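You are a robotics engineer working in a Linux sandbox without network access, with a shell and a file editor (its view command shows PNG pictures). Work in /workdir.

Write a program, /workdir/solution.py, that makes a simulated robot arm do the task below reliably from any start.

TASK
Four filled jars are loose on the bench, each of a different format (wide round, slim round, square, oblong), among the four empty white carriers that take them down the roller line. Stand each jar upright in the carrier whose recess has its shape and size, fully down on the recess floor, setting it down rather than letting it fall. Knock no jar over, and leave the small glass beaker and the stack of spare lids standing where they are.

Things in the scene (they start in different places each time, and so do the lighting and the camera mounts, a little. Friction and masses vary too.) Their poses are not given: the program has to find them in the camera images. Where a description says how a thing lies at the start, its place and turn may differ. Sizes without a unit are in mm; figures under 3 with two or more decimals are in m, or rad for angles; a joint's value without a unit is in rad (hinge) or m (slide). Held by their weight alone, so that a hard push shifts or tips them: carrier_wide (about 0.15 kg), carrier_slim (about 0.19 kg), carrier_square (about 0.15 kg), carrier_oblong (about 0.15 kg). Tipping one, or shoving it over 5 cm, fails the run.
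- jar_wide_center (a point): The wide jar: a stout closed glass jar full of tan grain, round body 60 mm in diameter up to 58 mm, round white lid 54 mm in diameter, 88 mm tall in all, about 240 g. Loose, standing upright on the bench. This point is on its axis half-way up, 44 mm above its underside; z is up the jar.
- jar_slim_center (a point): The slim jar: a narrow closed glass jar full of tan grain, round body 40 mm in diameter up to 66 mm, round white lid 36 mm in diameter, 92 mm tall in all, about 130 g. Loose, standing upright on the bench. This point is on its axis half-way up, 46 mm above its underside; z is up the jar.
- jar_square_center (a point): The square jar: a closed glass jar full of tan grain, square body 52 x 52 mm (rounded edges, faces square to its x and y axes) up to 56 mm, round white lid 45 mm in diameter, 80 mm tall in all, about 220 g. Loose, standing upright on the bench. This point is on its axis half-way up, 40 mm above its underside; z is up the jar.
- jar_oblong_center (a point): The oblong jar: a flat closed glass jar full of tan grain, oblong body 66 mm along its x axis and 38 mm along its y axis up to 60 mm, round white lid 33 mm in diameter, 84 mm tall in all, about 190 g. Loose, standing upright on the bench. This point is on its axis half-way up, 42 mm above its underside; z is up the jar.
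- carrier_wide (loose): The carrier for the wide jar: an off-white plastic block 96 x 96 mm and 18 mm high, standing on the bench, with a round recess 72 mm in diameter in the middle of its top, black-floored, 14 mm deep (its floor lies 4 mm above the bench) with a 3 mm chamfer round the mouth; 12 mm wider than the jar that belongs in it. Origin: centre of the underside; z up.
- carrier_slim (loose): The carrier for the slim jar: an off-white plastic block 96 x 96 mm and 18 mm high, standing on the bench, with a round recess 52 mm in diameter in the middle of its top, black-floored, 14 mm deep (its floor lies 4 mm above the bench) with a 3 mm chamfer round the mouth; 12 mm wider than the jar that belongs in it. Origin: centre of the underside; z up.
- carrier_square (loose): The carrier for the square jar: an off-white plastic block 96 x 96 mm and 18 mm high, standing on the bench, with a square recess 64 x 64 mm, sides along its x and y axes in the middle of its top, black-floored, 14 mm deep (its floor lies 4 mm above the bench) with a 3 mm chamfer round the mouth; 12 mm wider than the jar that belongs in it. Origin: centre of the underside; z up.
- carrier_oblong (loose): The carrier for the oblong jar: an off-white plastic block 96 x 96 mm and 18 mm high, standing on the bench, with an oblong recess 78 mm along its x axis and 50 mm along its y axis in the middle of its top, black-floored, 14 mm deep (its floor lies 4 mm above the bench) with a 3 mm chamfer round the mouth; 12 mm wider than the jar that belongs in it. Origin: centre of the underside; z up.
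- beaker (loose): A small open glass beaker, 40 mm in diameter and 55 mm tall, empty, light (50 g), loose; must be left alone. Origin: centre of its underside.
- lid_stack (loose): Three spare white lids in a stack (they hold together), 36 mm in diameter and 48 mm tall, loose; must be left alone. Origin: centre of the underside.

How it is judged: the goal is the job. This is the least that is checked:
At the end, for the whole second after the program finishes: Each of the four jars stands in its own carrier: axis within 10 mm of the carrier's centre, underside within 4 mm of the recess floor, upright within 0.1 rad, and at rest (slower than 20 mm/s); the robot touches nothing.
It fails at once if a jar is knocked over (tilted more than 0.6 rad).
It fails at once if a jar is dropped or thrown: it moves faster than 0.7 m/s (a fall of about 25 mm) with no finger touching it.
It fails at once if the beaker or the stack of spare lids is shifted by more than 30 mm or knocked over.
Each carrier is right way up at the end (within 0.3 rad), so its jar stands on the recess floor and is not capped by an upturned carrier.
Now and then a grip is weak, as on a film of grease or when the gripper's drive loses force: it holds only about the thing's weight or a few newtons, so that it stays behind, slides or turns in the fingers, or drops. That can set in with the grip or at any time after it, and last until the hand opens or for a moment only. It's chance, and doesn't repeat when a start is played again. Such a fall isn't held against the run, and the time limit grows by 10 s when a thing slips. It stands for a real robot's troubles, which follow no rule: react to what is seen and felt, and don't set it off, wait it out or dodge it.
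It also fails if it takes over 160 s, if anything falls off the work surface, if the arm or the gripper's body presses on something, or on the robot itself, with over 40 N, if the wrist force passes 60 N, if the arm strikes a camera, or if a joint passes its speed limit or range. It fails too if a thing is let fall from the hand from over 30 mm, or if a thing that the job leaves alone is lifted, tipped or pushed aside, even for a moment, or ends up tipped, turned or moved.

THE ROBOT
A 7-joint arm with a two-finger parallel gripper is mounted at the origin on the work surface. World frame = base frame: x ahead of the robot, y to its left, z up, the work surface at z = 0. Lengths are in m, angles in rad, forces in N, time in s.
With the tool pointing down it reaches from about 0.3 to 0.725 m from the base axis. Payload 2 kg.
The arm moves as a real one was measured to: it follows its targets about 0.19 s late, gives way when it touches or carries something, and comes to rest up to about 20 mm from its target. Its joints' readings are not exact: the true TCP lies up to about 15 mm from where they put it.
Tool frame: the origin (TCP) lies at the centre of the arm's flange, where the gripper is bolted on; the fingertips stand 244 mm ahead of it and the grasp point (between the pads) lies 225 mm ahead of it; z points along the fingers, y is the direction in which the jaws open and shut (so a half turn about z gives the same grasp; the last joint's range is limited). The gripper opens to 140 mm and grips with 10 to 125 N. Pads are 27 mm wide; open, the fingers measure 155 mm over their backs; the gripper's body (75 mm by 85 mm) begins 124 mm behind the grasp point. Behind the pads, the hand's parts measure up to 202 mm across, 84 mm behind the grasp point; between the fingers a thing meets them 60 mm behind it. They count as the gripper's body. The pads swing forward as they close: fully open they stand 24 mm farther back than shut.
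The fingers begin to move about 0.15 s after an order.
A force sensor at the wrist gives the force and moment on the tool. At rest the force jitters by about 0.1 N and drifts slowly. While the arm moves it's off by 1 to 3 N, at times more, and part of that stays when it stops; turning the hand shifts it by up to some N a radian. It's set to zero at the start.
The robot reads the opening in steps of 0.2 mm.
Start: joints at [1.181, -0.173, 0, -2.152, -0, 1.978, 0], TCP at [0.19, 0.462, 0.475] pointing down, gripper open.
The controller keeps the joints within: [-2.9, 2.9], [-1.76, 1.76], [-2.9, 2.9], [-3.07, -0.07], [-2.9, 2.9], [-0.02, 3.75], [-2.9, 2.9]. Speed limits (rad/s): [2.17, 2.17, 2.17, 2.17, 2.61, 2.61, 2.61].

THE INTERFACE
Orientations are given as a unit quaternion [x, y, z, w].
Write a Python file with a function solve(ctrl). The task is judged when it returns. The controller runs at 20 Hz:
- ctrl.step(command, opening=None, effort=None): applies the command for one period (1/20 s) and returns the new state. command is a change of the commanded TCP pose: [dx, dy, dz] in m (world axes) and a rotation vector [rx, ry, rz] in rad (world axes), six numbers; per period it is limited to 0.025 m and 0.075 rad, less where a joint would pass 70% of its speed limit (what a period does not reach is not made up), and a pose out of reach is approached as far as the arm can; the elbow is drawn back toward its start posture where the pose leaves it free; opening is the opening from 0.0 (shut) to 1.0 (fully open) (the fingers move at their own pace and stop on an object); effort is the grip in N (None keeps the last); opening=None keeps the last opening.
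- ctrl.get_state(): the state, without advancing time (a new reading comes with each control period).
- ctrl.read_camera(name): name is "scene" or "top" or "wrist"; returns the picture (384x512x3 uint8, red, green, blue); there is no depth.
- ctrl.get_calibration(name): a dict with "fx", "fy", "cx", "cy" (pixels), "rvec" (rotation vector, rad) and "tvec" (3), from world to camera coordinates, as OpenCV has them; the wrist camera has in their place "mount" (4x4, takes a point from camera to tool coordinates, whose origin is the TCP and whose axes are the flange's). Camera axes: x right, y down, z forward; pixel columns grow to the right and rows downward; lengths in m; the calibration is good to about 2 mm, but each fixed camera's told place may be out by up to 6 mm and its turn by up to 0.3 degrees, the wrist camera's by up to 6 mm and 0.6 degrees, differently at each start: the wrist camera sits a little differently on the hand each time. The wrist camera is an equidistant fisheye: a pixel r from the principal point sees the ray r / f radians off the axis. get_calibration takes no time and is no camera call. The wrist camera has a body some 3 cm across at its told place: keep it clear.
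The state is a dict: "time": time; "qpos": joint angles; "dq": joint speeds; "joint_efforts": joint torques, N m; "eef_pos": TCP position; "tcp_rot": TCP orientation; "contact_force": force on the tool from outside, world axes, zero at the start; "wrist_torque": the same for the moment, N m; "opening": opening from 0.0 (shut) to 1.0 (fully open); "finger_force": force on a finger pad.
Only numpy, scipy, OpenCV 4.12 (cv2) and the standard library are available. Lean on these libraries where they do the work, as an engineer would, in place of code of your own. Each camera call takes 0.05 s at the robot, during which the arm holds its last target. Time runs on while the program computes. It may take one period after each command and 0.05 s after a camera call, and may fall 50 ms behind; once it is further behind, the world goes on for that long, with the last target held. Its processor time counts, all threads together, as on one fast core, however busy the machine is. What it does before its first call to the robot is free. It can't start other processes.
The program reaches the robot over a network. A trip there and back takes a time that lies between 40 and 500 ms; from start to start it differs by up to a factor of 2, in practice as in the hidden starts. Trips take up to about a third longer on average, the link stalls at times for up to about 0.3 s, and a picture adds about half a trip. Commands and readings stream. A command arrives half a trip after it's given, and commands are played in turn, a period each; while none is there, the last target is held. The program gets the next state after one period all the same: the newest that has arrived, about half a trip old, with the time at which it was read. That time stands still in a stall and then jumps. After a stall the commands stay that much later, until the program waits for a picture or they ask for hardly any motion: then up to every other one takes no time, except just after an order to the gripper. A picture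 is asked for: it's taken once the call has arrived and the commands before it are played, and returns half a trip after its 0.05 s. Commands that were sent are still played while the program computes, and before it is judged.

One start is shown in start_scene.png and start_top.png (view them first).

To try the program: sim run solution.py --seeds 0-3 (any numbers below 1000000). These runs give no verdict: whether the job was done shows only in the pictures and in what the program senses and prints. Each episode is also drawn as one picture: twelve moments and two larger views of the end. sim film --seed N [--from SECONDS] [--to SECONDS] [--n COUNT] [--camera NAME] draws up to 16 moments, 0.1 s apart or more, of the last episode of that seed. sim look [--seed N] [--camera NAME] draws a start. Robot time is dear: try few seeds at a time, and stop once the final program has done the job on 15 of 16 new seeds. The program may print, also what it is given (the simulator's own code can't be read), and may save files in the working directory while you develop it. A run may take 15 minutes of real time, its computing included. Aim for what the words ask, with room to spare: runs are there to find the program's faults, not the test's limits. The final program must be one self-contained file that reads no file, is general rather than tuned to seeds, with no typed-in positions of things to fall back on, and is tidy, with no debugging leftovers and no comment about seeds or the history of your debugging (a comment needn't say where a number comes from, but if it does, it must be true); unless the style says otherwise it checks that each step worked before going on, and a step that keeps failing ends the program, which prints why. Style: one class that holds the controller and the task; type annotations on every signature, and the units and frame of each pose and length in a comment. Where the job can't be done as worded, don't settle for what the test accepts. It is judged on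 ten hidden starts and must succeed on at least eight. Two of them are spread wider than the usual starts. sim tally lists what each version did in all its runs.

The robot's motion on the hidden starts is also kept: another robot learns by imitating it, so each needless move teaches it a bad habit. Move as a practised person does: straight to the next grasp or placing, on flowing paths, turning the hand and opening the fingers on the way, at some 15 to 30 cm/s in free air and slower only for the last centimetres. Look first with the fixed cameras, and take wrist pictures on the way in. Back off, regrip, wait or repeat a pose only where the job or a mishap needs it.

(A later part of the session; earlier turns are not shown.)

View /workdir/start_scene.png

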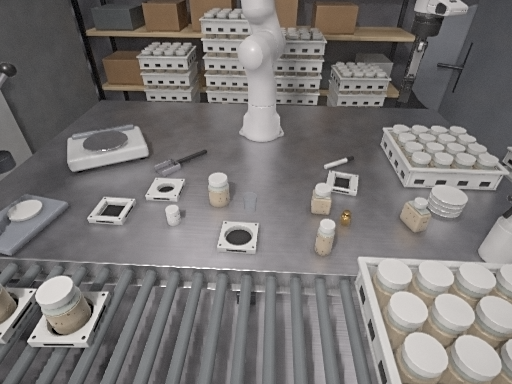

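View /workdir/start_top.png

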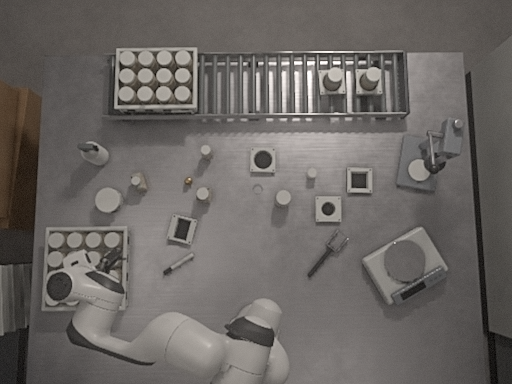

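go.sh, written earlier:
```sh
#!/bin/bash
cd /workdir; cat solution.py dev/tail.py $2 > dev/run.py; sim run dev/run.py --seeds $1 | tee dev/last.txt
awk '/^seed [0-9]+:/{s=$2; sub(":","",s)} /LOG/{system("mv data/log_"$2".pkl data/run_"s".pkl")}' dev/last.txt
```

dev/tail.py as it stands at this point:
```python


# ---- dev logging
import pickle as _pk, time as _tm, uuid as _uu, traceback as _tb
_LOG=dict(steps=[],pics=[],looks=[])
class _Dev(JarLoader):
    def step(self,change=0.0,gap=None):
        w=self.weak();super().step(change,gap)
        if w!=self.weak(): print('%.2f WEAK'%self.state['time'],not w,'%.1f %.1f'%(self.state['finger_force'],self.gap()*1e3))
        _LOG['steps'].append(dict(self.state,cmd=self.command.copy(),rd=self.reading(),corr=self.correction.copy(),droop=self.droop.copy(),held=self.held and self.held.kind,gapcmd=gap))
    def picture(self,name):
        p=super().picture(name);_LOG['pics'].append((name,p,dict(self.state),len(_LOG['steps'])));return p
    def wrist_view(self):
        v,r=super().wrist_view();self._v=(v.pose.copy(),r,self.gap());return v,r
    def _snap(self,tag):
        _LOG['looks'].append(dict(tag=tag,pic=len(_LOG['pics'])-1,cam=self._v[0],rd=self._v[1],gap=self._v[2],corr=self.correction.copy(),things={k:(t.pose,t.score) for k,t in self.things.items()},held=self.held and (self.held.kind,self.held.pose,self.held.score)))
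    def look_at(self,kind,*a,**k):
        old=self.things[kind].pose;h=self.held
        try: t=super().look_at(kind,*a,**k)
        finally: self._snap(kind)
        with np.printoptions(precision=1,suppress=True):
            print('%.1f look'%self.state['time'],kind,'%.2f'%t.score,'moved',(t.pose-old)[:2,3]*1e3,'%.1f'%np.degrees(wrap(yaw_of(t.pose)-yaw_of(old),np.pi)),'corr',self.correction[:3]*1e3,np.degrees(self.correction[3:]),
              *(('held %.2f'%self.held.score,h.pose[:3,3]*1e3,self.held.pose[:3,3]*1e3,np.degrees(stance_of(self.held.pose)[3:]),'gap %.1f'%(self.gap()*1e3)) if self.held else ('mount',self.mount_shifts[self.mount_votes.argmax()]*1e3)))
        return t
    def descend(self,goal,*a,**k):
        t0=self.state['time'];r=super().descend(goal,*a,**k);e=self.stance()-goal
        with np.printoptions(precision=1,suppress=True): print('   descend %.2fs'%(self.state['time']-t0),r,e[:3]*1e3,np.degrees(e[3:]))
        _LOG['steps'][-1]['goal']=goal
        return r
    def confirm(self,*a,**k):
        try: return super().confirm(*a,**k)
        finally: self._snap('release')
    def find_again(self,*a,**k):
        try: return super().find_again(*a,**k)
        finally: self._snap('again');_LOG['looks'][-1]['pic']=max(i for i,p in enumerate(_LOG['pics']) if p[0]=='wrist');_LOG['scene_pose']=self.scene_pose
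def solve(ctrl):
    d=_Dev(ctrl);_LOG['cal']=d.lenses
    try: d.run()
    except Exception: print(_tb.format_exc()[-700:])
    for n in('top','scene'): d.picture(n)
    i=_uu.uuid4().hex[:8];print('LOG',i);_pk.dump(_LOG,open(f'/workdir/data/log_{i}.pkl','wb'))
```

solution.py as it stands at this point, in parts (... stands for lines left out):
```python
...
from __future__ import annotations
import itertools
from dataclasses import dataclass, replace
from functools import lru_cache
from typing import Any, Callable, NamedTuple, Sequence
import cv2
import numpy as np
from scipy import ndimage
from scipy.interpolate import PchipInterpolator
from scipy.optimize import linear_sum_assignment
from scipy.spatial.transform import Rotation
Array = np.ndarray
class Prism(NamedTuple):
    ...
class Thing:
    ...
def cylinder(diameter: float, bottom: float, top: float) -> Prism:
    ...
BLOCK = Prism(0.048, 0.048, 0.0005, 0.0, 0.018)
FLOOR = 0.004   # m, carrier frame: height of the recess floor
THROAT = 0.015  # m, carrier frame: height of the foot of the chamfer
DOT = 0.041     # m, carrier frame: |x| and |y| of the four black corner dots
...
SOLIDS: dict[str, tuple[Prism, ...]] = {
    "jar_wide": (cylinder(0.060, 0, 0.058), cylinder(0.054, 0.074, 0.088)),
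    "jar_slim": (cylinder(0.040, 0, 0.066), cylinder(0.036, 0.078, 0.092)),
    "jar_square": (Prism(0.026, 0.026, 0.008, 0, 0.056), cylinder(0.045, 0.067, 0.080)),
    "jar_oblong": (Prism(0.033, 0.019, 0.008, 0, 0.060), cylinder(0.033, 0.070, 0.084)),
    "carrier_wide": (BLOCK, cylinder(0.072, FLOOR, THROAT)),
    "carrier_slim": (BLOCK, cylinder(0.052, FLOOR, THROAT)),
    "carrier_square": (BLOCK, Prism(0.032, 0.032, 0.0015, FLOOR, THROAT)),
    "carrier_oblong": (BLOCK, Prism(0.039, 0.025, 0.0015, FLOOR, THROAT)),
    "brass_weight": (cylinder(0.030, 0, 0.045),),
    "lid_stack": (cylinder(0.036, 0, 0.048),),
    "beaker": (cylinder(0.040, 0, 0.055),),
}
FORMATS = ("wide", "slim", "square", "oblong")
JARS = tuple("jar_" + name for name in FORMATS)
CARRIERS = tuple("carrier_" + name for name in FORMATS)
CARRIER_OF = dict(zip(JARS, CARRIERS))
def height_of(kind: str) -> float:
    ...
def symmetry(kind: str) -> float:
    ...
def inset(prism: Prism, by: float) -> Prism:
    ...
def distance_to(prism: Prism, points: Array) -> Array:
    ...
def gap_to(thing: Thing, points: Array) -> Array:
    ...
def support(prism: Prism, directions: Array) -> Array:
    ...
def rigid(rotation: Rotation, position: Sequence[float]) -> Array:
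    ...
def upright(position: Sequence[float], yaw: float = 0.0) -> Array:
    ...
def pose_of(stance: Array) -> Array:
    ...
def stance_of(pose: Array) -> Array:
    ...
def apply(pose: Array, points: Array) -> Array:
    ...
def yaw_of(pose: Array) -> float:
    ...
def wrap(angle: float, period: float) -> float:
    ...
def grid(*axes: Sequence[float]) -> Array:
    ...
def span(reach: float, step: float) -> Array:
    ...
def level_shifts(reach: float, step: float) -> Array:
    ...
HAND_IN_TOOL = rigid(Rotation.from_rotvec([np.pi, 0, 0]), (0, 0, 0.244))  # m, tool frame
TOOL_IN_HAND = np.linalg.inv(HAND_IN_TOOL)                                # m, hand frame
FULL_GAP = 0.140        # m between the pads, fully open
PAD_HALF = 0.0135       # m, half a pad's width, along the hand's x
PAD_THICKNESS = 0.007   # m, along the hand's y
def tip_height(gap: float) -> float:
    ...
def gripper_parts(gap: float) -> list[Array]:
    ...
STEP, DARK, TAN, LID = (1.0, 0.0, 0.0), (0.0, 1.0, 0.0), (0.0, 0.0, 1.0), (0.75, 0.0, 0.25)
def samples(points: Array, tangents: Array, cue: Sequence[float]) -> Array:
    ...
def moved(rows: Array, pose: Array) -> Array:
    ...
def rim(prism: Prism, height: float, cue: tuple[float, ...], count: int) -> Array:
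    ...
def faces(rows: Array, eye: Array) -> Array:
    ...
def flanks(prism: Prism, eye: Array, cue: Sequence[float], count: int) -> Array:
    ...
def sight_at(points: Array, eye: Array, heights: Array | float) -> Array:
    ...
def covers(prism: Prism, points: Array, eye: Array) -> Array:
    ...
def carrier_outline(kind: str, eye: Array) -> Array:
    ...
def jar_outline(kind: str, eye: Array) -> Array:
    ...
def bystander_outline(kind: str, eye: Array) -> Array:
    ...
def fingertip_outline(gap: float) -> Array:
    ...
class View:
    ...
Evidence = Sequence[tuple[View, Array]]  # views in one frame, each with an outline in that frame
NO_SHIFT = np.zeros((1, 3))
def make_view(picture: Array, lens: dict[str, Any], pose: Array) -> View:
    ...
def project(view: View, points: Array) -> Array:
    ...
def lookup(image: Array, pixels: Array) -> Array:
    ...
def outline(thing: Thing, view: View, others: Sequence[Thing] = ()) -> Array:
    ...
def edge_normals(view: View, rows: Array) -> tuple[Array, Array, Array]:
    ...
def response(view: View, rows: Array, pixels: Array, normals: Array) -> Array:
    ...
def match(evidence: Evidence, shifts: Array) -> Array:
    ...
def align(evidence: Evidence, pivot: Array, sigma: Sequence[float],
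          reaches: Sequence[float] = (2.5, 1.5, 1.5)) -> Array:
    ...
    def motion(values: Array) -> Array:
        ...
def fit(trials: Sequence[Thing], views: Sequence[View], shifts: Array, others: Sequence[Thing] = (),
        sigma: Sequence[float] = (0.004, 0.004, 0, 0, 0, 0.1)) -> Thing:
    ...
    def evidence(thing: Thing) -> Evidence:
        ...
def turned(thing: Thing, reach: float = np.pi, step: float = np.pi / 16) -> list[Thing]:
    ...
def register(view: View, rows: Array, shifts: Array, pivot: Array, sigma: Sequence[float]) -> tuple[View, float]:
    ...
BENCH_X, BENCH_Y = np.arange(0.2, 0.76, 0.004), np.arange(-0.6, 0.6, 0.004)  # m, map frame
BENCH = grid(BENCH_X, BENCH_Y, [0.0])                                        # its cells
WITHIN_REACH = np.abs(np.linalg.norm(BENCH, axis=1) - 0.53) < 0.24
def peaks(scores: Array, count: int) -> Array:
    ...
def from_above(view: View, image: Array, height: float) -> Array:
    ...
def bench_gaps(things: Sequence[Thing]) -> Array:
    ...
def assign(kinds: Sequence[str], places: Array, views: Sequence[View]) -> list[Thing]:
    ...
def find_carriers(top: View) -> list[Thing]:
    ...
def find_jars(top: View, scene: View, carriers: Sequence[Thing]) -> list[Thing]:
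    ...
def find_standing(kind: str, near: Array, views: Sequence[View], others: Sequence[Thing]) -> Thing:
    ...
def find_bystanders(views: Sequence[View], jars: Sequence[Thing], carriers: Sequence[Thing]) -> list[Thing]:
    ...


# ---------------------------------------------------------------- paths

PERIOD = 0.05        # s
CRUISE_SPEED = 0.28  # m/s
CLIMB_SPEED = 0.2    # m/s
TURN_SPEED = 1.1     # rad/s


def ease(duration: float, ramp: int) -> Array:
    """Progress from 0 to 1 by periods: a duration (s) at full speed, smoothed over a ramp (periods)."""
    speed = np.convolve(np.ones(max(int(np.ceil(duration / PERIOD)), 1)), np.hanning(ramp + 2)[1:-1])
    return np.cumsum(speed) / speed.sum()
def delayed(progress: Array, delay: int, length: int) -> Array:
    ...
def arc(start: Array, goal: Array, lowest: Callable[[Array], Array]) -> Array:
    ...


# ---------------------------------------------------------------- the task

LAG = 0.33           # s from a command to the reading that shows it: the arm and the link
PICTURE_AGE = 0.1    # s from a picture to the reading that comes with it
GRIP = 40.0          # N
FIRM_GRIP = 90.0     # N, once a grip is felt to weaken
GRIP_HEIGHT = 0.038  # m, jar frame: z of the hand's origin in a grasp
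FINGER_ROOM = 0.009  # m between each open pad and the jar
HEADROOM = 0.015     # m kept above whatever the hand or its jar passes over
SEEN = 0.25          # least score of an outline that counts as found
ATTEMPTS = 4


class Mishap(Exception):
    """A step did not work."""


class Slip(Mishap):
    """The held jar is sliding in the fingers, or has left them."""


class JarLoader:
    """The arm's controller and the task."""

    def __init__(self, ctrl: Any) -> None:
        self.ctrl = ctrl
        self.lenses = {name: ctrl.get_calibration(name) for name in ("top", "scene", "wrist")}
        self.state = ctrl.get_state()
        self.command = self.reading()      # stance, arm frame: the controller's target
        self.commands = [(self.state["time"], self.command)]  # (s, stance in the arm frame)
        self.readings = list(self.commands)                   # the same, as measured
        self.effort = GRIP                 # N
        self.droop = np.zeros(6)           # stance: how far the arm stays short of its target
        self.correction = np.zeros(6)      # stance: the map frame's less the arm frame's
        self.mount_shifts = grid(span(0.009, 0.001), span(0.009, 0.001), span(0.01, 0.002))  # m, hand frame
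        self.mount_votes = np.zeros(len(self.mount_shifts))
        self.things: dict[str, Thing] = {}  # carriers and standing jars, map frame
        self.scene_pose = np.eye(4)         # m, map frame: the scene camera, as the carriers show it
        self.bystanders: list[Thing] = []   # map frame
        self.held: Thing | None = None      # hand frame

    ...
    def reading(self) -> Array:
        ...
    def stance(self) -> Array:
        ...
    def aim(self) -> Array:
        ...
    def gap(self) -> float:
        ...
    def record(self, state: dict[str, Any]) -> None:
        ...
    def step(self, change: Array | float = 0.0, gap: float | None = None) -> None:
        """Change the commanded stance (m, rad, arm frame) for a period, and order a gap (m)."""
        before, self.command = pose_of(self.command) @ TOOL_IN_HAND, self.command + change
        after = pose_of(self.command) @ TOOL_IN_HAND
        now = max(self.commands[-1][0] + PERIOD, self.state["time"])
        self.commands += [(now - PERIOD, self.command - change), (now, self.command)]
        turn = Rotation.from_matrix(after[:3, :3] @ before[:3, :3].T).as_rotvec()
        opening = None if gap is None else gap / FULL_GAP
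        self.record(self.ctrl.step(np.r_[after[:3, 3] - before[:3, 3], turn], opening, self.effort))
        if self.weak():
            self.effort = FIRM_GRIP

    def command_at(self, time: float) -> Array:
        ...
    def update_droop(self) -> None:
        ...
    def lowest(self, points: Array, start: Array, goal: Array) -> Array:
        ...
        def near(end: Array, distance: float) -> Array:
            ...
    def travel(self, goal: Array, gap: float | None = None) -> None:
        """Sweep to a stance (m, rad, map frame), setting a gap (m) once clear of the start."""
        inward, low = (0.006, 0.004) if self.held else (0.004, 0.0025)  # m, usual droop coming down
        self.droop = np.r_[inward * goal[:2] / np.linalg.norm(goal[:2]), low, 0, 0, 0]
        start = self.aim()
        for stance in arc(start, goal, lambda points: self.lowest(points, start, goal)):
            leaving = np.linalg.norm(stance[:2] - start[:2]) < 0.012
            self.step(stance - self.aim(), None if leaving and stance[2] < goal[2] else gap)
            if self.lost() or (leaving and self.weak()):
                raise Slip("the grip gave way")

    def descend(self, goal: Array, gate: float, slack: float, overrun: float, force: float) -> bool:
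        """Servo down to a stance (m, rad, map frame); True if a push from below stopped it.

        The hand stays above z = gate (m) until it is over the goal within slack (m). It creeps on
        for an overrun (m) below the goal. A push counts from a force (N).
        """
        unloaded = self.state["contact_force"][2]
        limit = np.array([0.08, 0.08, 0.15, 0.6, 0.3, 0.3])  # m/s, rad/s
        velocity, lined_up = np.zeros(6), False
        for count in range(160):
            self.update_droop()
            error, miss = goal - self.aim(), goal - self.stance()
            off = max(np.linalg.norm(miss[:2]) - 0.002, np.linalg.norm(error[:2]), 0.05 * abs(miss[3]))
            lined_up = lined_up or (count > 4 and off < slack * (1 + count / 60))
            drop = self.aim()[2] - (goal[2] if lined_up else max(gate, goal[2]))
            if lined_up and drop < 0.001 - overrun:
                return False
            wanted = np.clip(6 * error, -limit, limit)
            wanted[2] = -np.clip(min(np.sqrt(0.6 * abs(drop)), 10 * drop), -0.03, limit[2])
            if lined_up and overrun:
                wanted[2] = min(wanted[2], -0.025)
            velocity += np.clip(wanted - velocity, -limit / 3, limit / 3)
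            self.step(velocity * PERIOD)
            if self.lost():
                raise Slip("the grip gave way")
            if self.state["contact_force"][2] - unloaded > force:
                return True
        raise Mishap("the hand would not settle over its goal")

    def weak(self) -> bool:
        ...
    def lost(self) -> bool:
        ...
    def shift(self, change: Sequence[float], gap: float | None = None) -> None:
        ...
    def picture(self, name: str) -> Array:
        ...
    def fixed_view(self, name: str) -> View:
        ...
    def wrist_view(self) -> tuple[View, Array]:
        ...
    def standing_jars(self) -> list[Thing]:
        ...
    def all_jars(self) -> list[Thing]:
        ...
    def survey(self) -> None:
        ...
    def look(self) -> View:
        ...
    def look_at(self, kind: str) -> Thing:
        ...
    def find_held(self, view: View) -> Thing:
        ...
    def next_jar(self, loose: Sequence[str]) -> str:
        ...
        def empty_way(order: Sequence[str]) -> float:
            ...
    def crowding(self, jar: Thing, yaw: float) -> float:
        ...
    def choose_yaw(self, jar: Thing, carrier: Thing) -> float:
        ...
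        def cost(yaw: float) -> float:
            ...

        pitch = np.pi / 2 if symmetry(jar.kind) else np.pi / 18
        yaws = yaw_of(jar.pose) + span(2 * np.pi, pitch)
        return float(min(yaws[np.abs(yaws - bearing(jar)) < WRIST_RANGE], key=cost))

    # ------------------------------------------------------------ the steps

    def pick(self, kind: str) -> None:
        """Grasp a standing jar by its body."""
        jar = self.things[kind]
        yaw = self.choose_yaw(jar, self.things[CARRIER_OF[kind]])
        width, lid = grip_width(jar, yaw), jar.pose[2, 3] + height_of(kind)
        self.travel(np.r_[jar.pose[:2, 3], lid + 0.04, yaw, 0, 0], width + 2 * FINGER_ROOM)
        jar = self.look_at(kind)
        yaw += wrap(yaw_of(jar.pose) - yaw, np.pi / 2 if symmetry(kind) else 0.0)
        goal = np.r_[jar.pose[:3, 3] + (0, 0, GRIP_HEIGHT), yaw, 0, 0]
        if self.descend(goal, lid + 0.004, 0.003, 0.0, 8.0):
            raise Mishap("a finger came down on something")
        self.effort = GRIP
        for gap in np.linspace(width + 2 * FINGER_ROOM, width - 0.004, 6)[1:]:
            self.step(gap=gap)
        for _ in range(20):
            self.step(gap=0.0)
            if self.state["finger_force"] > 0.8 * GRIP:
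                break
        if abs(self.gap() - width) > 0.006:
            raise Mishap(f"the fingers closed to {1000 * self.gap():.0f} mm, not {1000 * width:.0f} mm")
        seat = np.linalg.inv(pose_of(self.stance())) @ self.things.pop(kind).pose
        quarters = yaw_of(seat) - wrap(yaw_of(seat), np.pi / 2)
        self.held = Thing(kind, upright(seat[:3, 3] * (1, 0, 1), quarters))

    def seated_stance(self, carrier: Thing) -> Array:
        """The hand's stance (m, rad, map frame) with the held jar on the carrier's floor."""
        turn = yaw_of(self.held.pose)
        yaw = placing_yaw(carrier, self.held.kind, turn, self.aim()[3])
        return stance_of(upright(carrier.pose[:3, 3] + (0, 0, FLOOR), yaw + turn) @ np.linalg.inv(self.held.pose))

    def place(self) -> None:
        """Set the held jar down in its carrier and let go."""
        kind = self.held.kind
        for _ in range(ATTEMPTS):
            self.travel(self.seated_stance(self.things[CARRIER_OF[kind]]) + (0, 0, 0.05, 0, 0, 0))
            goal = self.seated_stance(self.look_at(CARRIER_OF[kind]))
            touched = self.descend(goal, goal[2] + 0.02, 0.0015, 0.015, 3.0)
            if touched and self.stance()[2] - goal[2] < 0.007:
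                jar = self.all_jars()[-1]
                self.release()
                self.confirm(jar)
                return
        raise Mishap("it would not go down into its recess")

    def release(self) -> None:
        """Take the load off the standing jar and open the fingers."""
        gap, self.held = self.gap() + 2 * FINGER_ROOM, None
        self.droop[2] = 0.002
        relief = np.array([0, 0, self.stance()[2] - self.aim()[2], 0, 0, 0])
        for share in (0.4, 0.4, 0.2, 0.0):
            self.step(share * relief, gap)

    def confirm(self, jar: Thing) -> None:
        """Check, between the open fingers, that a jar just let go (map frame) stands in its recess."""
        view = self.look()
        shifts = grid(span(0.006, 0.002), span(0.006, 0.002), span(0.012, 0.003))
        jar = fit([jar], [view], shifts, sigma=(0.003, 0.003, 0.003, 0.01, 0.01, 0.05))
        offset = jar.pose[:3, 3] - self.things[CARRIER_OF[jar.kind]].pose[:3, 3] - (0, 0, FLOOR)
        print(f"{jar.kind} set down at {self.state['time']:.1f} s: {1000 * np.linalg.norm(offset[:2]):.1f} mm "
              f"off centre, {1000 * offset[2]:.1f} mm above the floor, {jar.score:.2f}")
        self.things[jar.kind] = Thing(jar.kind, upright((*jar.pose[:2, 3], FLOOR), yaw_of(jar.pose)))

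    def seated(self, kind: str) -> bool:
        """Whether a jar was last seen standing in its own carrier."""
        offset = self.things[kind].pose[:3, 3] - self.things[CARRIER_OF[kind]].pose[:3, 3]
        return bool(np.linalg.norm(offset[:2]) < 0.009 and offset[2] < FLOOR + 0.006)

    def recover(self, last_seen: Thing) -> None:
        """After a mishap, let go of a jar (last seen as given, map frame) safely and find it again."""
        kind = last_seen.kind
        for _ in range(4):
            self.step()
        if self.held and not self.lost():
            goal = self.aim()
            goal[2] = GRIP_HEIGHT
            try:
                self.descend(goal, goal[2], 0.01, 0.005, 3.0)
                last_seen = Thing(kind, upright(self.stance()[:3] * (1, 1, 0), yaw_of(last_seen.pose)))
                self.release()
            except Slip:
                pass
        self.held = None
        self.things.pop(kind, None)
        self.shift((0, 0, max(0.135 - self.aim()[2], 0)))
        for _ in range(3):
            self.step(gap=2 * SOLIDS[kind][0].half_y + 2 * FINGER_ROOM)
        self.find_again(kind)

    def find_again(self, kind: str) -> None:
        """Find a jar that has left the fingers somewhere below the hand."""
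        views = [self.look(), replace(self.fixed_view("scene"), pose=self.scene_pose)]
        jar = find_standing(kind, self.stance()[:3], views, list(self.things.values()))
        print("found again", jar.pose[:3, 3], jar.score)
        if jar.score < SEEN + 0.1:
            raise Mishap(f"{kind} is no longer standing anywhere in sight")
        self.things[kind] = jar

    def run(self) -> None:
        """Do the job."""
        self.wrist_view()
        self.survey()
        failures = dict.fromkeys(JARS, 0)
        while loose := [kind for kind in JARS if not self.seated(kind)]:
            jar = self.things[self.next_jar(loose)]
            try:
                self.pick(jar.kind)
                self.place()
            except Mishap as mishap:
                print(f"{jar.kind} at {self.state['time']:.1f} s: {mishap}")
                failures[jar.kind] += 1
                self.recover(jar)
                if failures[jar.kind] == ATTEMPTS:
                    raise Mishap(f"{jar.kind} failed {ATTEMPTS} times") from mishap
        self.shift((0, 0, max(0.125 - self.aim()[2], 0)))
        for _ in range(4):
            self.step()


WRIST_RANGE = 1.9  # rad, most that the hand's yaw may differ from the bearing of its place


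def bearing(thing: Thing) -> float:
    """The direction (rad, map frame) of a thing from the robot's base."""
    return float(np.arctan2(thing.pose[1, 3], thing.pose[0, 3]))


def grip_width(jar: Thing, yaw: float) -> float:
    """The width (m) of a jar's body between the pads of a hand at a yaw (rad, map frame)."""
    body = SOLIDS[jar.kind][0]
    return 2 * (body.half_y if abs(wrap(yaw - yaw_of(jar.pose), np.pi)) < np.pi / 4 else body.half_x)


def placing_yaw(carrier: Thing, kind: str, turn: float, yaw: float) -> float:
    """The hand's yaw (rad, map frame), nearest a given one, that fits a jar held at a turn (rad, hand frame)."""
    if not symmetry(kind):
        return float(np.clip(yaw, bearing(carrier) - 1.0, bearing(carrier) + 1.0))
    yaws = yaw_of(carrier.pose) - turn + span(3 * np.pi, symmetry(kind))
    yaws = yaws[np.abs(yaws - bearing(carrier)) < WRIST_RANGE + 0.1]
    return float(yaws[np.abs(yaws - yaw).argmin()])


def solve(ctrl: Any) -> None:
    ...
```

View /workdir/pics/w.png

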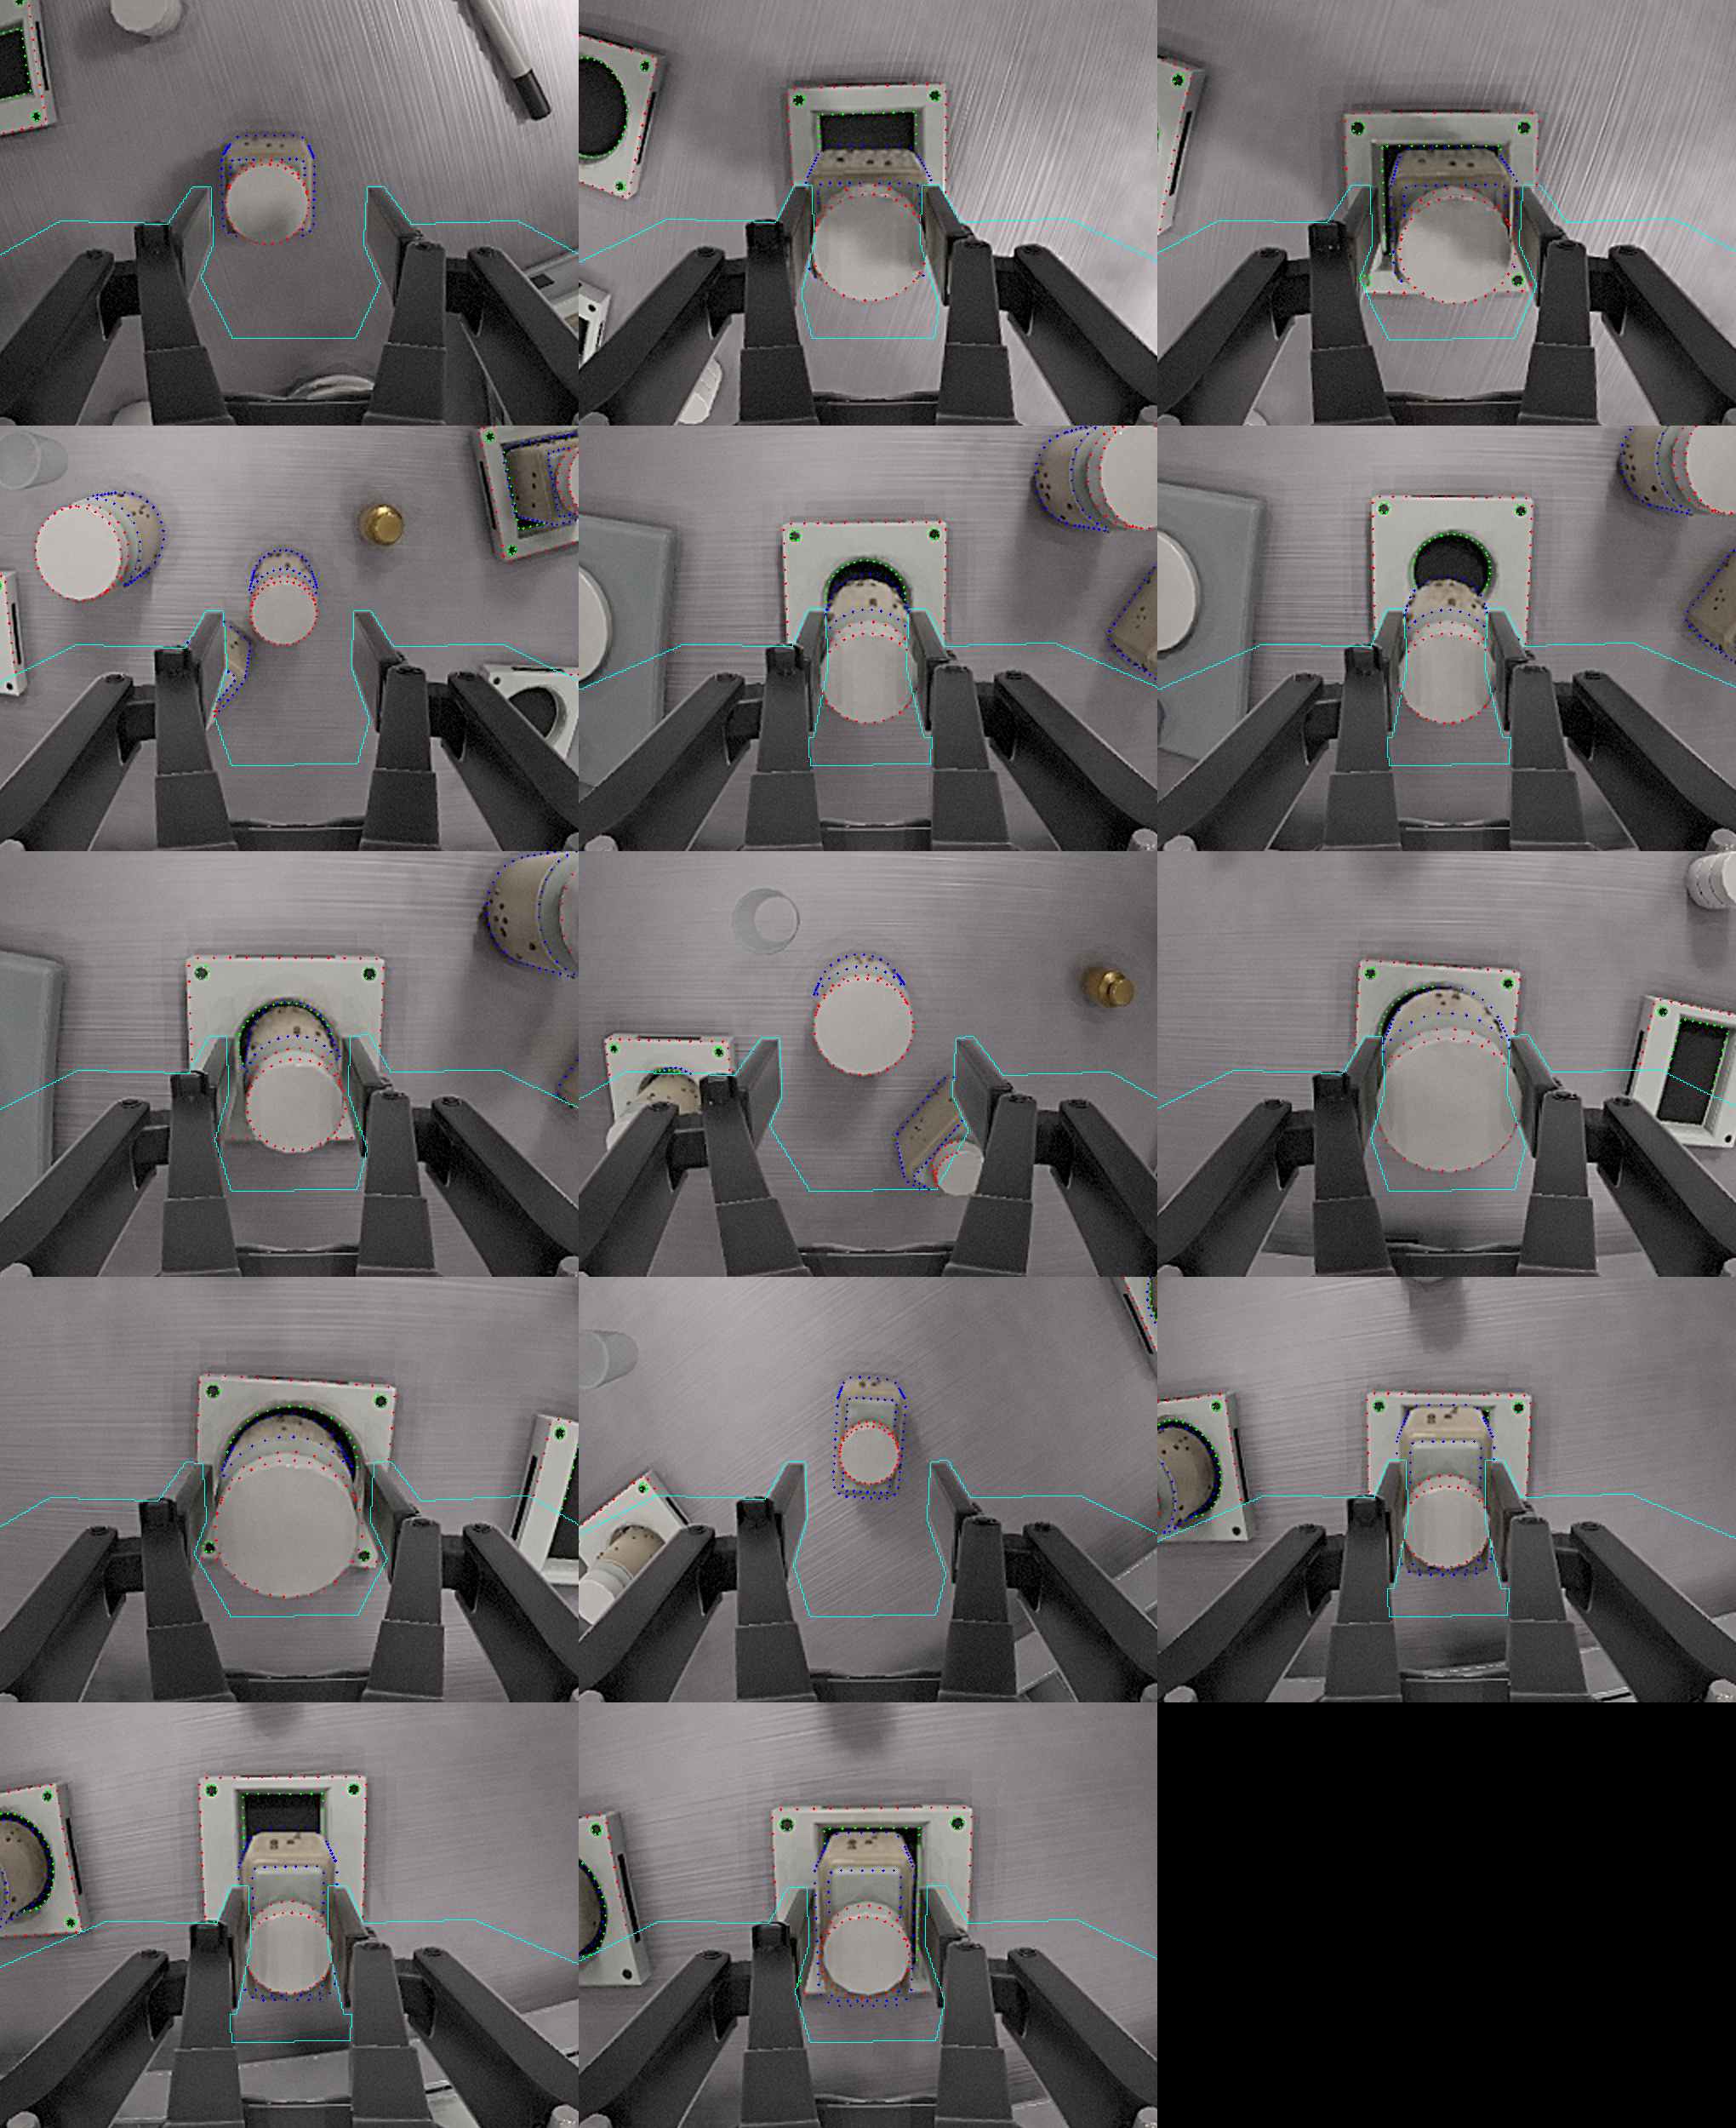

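```bash
cd /workdir; python3 - <<'E'
s=open('solution.py').read()
def rep(a,b,new):
    global s
    i=s.index(a);j=s.index(b,i);s=s[:i]+new+s[j:]
def sub(a,b):
    global s
    assert a in s,a
    s=s.replace(a,b)
sub("opening, self.effort))\n        if self.weak():\n            self.effort = FIRM_GRIP","opening, GRIP))")
sub("FIRM_GRIP = 90.0     # N, once a grip is felt to weaken\n","")
sub("        self.effort = GRIP                 # N\n","")
rep("    def descend(","    def weak(",'''    def descend(self, goal: Array, gate: float, force: float, feel: bool = False) -> bool:
        """Servo down to a stance (m, rad, map frame); True if a force (N) from below stopped it.

        The hand stays above z = gate (m) until it is lined up. To feel for the ground, it creeps on
        past the goal.
        """
        unloaded = self.state["contact_force"][2]
        limit = np.array([0.08, 0.08, 0.15, 0.6, 0.3, 0.3])  # m/s, rad/s
        velocity, lined_up = np.zeros(6), False
        for count in range(160):
            self.update_droop()
            error, miss = goal - self.aim(), goal - self.stance()
            off = max(np.linalg.norm(miss[:2]), 2 * np.linalg.norm(error[:2]), 0.06 * abs(miss[3]))
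            lined_up = lined_up or off < 0.005 + 0.00005 * count
            drop = self.aim()[2] - (goal[2] if lined_up else max(gate, goal[2]))
            if lined_up and (miss[2] > OVERRUN if feel else abs(drop) < 0.001):
                return False
            wanted = np.clip(6 * error, -limit, limit)
            wanted[2] = -np.clip(min(np.sqrt(0.6 * abs(drop)), 10 * drop), -0.03, limit[2])
            if lined_up and feel:
                wanted[2] = min(wanted[2], -CREEP_SPEED)
            velocity += np.clip(wanted - velocity, -limit / 3, limit / 3)
            self.step(velocity * PERIOD)
            if self.lost():
                raise Mishap("it slipped out of the fingers")
            if self.state["contact_force"][2] - unloaded > force:
                return True
        raise Mishap("the hand would not settle over its goal")

''')
rep("class Slip(","class JarLoader","")
sub('''            if self.lost() or (leaving and self.weak()):
                raise Slip("the grip gave way")
''','''            if self.lost():
                raise Mishap("it slipped out of the fingers")
            if leaving and self.weak():
                raise Mishap("the grip is too weak to lift it")
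''')
sub("SEEN = 0.25 ","OVERRUN = 0.012      # m that the hand goes on below its goal, feeling for the ground\nSEEN = 0.25 ")
sub("TURN_SPEED = 1.1 ","CREEP_SPEED = 0.03   # m/s\nTURN_SPEED = 1.1 ")
rep("    def pick(","    def seated_stance",'''    def pick(self, kind: str) -> None:
        """Grasp a jar by its body, from above or from where the fingers already stand round it."""
        jar = self.things[kind]
        seat = np.linalg.inv(pose_of(self.stance())) @ jar.pose
        if np.linalg.norm(seat[:2, 3]) < 0.012 and -seat[2, 3] < height_of(kind):
            yaw, gate = self.stance()[3], self.aim()[2]
        else:
            yaw = self.choose_yaw(jar, self.things[CARRIER_OF[kind]])
            self.travel(grasp_stance(jar, yaw, height_of(kind) + 0.04), grip_width(jar, yaw) + 2 * FINGER_ROOM)
            jar = self.look_at(kind)
            gate = jar.pose[2, 3] + height_of(kind) + 0.004
        yaw += wrap(yaw_of(jar.pose) - yaw, np.pi / 2 if symmetry(kind) else 0.0)
        if self.descend(grasp_stance(jar, yaw, GRIP_HEIGHT), gate, 8.0):
            raise Mishap("a finger came down on something")
        self.close(grip_width(jar, yaw))
        seat = np.linalg.inv(pose_of(self.stance())) @ self.things.pop(kind).pose
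        square_to_pads = yaw_of(seat) - wrap(yaw_of(seat), np.pi / 2)
        self.held = Thing(kind, upright(seat[:3, 3] * (1, 0, 1), square_to_pads))

    def close(self, width: float) -> None:
        """Close the fingers gently on a jar of this width (m)."""
        for gap in np.linspace(self.gap(), width - 0.004, 6)[1:]:
            self.step(gap=gap)
        for _ in range(16):
            self.step(gap=0.0)
            if self.state["finger_force"] > 0.8 * GRIP:
                break
        if abs(self.gap() - width) > 0.007:
            raise Mishap(f"the fingers closed to {1000 * self.gap():.0f} mm, not {1000 * width:.0f} mm")

''')
rep("    def place(","WRIST_RANGE =",'''    def place(self) -> None:
        """Set the held jar down in its carrier and let go."""
        kind = self.held.kind
        for _ in range(ATTEMPTS):
            self.travel(self.seated_stance(self.things[CARRIER_OF[kind]]) + (0, 0, 0.05, 0, 0, 0))
            goal = self.seated_stance(self.look_at(CARRIER_OF[kind]))
            touched = self.descend(goal, goal[2] + 0.02, 3.0, feel=True)
            if not touched or self.stance()[2] - goal[2] < 0.006 or self.weak():
                self.release(FLOOR)
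                if not self.seated(kind):
                    raise Mishap("it is not in its recess")
                return
            print(f"{kind} met the rim of its recess; trying again")
        raise Mishap("it would not go down into its recess")

    def release(self, ground: float) -> None:
        """Let go of a jar set down at z = ground (m, map frame), and see where it stands."""
        jar = self.all_jars()[-1]
        jar.pose = upright((*jar.pose[:2, 3], ground), yaw_of(jar.pose))
        gap, self.held = self.gap() + 2 * FINGER_ROOM, None
        self.droop[2] = 0.002
        relief = np.array([0, 0, self.stance()[2] - self.aim()[2], 0, 0, 0])
        for share in (0.4, 0.4, 0.2, 0.0):
            self.step(share * relief, gap)
        jar = fit([jar], [self.look()], level_shifts(0.009, 0.001), sigma=(0.003, 0.003, 0.002, 0, 0, 0.05))
        if jar.score < SEEN:
            raise Mishap("it is not where it was set down")
        jar.pose[2, 3] = ground
        self.things[jar.kind] = jar

    def seated(self, kind: str) -> bool:
        """Whether a jar was last seen upright on the floor of its own recess."""
        pose = np.linalg.inv(self.things[CARRIER_OF[kind]].pose) @ self.things[kind].pose
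        return bool(np.linalg.norm(pose[:2, 3]) < 0.009 and pose[2, 3] < FLOOR + 0.003 and pose[2, 2] > 0.996)

    def put_back(self, origin: Thing) -> None:
        """Set the held jar down where it stood (map frame)."""
        goal = grasp_stance(origin, self.aim()[3], GRIP_HEIGHT + OVERRUN)
        if np.linalg.norm(goal[:2] - self.aim()[:2]) > 0.025:
            self.travel(goal + (0, 0, 0.06, 0, 0, 0))
            self.look()
        self.descend(goal, self.aim()[2], 4.0, feel=True)
        self.release(origin.pose[2, 3])

    def find_again(self, kind: str) -> None:
        """Rise clear of a jar that is not where it should be, and look for it."""
        self.held = None
        self.things.pop(kind, None)
        gap = 2 * SOLIDS[kind][0].half_y + 2 * FINGER_ROOM
        for _ in range(3):
            self.step(gap=max(self.gap(), gap) if self.gap() > 0.03 else None)
        self.shift((0, 0, max(0.15 - self.aim()[2], 0)))
        for _ in range(4):
            self.step(gap=gap)
        views = [self.look(), replace(self.fixed_view("scene"), pose=self.scene_pose)]
        jar = find_standing(kind, self.stance()[:3], views, list(self.things.values()))
        print("found again", jar.pose[:3, 3], jar.score)
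        if jar.score < SEEN + 0.05:
            raise Mishap(f"{kind} is no longer standing anywhere in sight")
        self.things[kind] = jar

    def recover(self, origin: Thing) -> None:
        """Get a jar that stood as given (map frame) safely standing and known again after a mishap."""
        if self.held and not self.lost():
            try:
                self.put_back(origin)
                return
            except Mishap as mishap:
                print(f"{origin.kind}: {mishap}")
        self.find_again(origin.kind)

    def run(self) -> None:
        """Do the job."""
        self.wrist_view()
        self.survey()
        failures = dict.fromkeys(JARS, 0)
        while loose := [kind for kind in JARS if not self.seated(kind)]:
            kind = self.next_jar(loose)
            origin = self.things[kind]
            try:
                self.pick(kind)
                self.place()
                offset = self.things[kind].pose[:2, 3] - self.things[CARRIER_OF[kind]].pose[:2, 3]
                print(f"{kind} seated at {self.state['time']:.1f} s, {1000 * np.linalg.norm(offset):.1f} mm off centre")
            except Mishap as mishap:
                print(f"{kind} at {self.state['time']:.1f} s: {mishap}")
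                failures[kind] += 1
                self.recover(origin)
                if failures[kind] == ATTEMPTS:
                    raise Mishap(f"{kind} failed {ATTEMPTS} times") from mishap
        self.shift((0, 0, max(0.125 - self.aim()[2], 0)))
        for _ in range(4):
            self.step()


''')
sub('''def placing_yaw(''','''def grasp_stance(jar: Thing, yaw: float, height: float) -> Array:
    """The hand's stance (m, rad, map frame) at a yaw (rad) on a jar's axis, a height (m) up it."""
    return stance_of(jar.pose @ upright((0, 0, height), yaw - yaw_of(jar.pose)))


def placing_yaw(''')
open('solution.py','w').write(s)
t=open('dev/tail.py').read()
t=t.replace("def confirm(self,*a,**k):\n        try: return super().confirm","def release(self,*a,**k):\n        try: return super().release")
open('dev/tail.py','w').write(t)
E
cat > dev/drop.py <<'E'

_Base=_Dev
class _Dev(_Base):
    done=set();cnt=0
    def travel(self,goal,gap=None):
        self._a=self.aim()[:2].copy();self._b=goal[:2].copy();self._f=np.random.default_rng(int(self.state['time']*1000)).uniform(.1,.98)
        super().travel(goal,gap)
    def step(self,change=0.0,gap=None):
        if self.held and self.held.kind not in self.done and np.linalg.norm(self.aim()[:2]-self._a)>self._f*np.linalg.norm(self._b-self._a)>.02:
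            self.done.add(self.held.kind);self.cnt=4;self._g=self.gap()+.005;print('%.1f DROP'%self.state['time'],self.held.kind,'%.2f'%self._f)
        if self.cnt: self.cnt-=1;gap=self._g if self.cnt else 0.0
        super().step(change,gap)
    def weak(self): return super().weak()
E
dev/go.sh 7-9 dev/drop.py | grep -v "look\|descend"
```

```text
seed 7: ran (10.65 s, 0.97 s of it while the program computed)
  peaks (forces smoothed over 0.04 s; joint_speed as a share of its limit): {'wrist_N': 6.1, 'joint_speed': 0.44}
  printed:
    7.0 DROP jar_wide 0.20
    7.33 WEAK True 0.0 62.0
    jar_wide at 7.5 s: it slipped out of the fingers
    found again [ 0.58758892 -0.02626009  0.        ] 0.2269298481424041
    xception, another exception occurred:
    
    Traceback (most recent call last):
      File "/workdir/dev/run.py", line 1078, in solve
        try: d.run()
             ~~~~~^^
      File "/workdir/dev/run.py", line 999, in run
        self.recover(origin)
        ~~~~~~~~~~~~^^^^^^^^
      File "/workdir/dev/run.py", line 981, in recover
        self.find_again(origin.kind)
        ~~~~~~~~~~~~~~~^^^^^^^^^^^^^
      File "/workdir/dev/run.py", line 1074, in find_again
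        try: return super().find_again(*a,**k)
                    ~~~~~~~~~~~~~~~~~~^^^^^^^^
      File "/workdir/dev/run.py", line 970, in find_again
        raise Mishap(f"{kind} is no longer standing anywhere in sight")
    program.Mishap: jar_wide is no longer standing anywhere in sight
    
    LOG d61b1846
seed 8: ran (9.76 s, 0.95 s of it while the program computed)
  peaks (forces smoothed over 0.04 s; joint_speed as a share of its limit): {'wrist_N': 3.89, 'joint_speed': 0.3}
  printed:
    6.4 DROP jar_slim 0.27
    6.67 WEAK True 21.1 38.8
    jar_slim at 6.9 s: it slipped out of the fingers
    found again [0.39834194 0.22327473 0.004     ] 0.16575533719513658
    xception, another exception occurred:
    
    Traceback (most recent call last):
      File "/workdir/dev/run.py", line 1078, in solve
        try: d.run()
             ~~~~~^^
      File "/workdir/dev/run.py", line 999, in run
        self.recover(origin)
        ~~~~~~~~~~~~^^^^^^^^
      File "/workdir/dev/run.py", line 981, in recover
        self.find_again(origin.kind)
        ~~~~~~~~~~~~~~~^^^^^^^^^^^^^
      File "/workdir/dev/run.py", line 1074, in find_again
        try: return super().find_again(*a,**k)
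                    ~~~~~~~~~~~~~~~~~~^^^^^^^^
      File "/workdir/dev/run.py", line 970, in find_again
        raise Mishap(f"{kind} is no longer standing anywhere in sight")
    program.Mishap: jar_slim is no longer standing anywhere in sight
    
    LOG f5a234bd
seed 9: ran (13.15 s, 1.11 s of it while the program computed)
  peaks (forces smoothed over 0.04 s; joint_speed as a share of its limit): {'wrist_N': 5.07, 'joint_speed': 0.39}
  printed:
    8.9 DROP jar_oblong 0.69
    9.24 WEAK True 19.5 37.4
    jar_oblong at 9.5 s: it slipped out of the fingers
    found again [ 0.60602652 -0.23178729  0.018     ] 0.12054856394107416
    eption, another exception occurred:
    
    Traceback (most recent call last):
      File "/workdir/dev/run.py", line 1078, in solve
        try: d.run()
             ~~~~~^^
      File "/workdir/dev/run.py", line 999, in run
        self.recover(origin)
        ~~~~~~~~~~~~^^^^^^^^
      File "/workdir/dev/run.py", line 981, in recover
        self.find_again(origin.kind)
        ~~~~~~~~~~~~~~~^^^^^^^^^^^^^
      File "/workdir/dev/run.py", line 1074, in find_again
        try: return super().find_again(*a,**k)
                    ~~~~~~~~~~~~~~~~~~^^^^^^^^
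      File "/workdir/dev/run.py", line 970, in find_again
        raise Mishap(f"{kind} is no longer standing anywhere in sight")
    program.Mishap: jar_oblong is no longer standing anywhere in sight
    
    LOG d2452a5a
seed 7 drawn, picture: /workdir/pics/film_30_7.png
seed 8 drawn, picture: /workdir/pics/film_30_8.png
seed 9 drawn, picture: /workdir/pics/film_30_9.png
3 run
```

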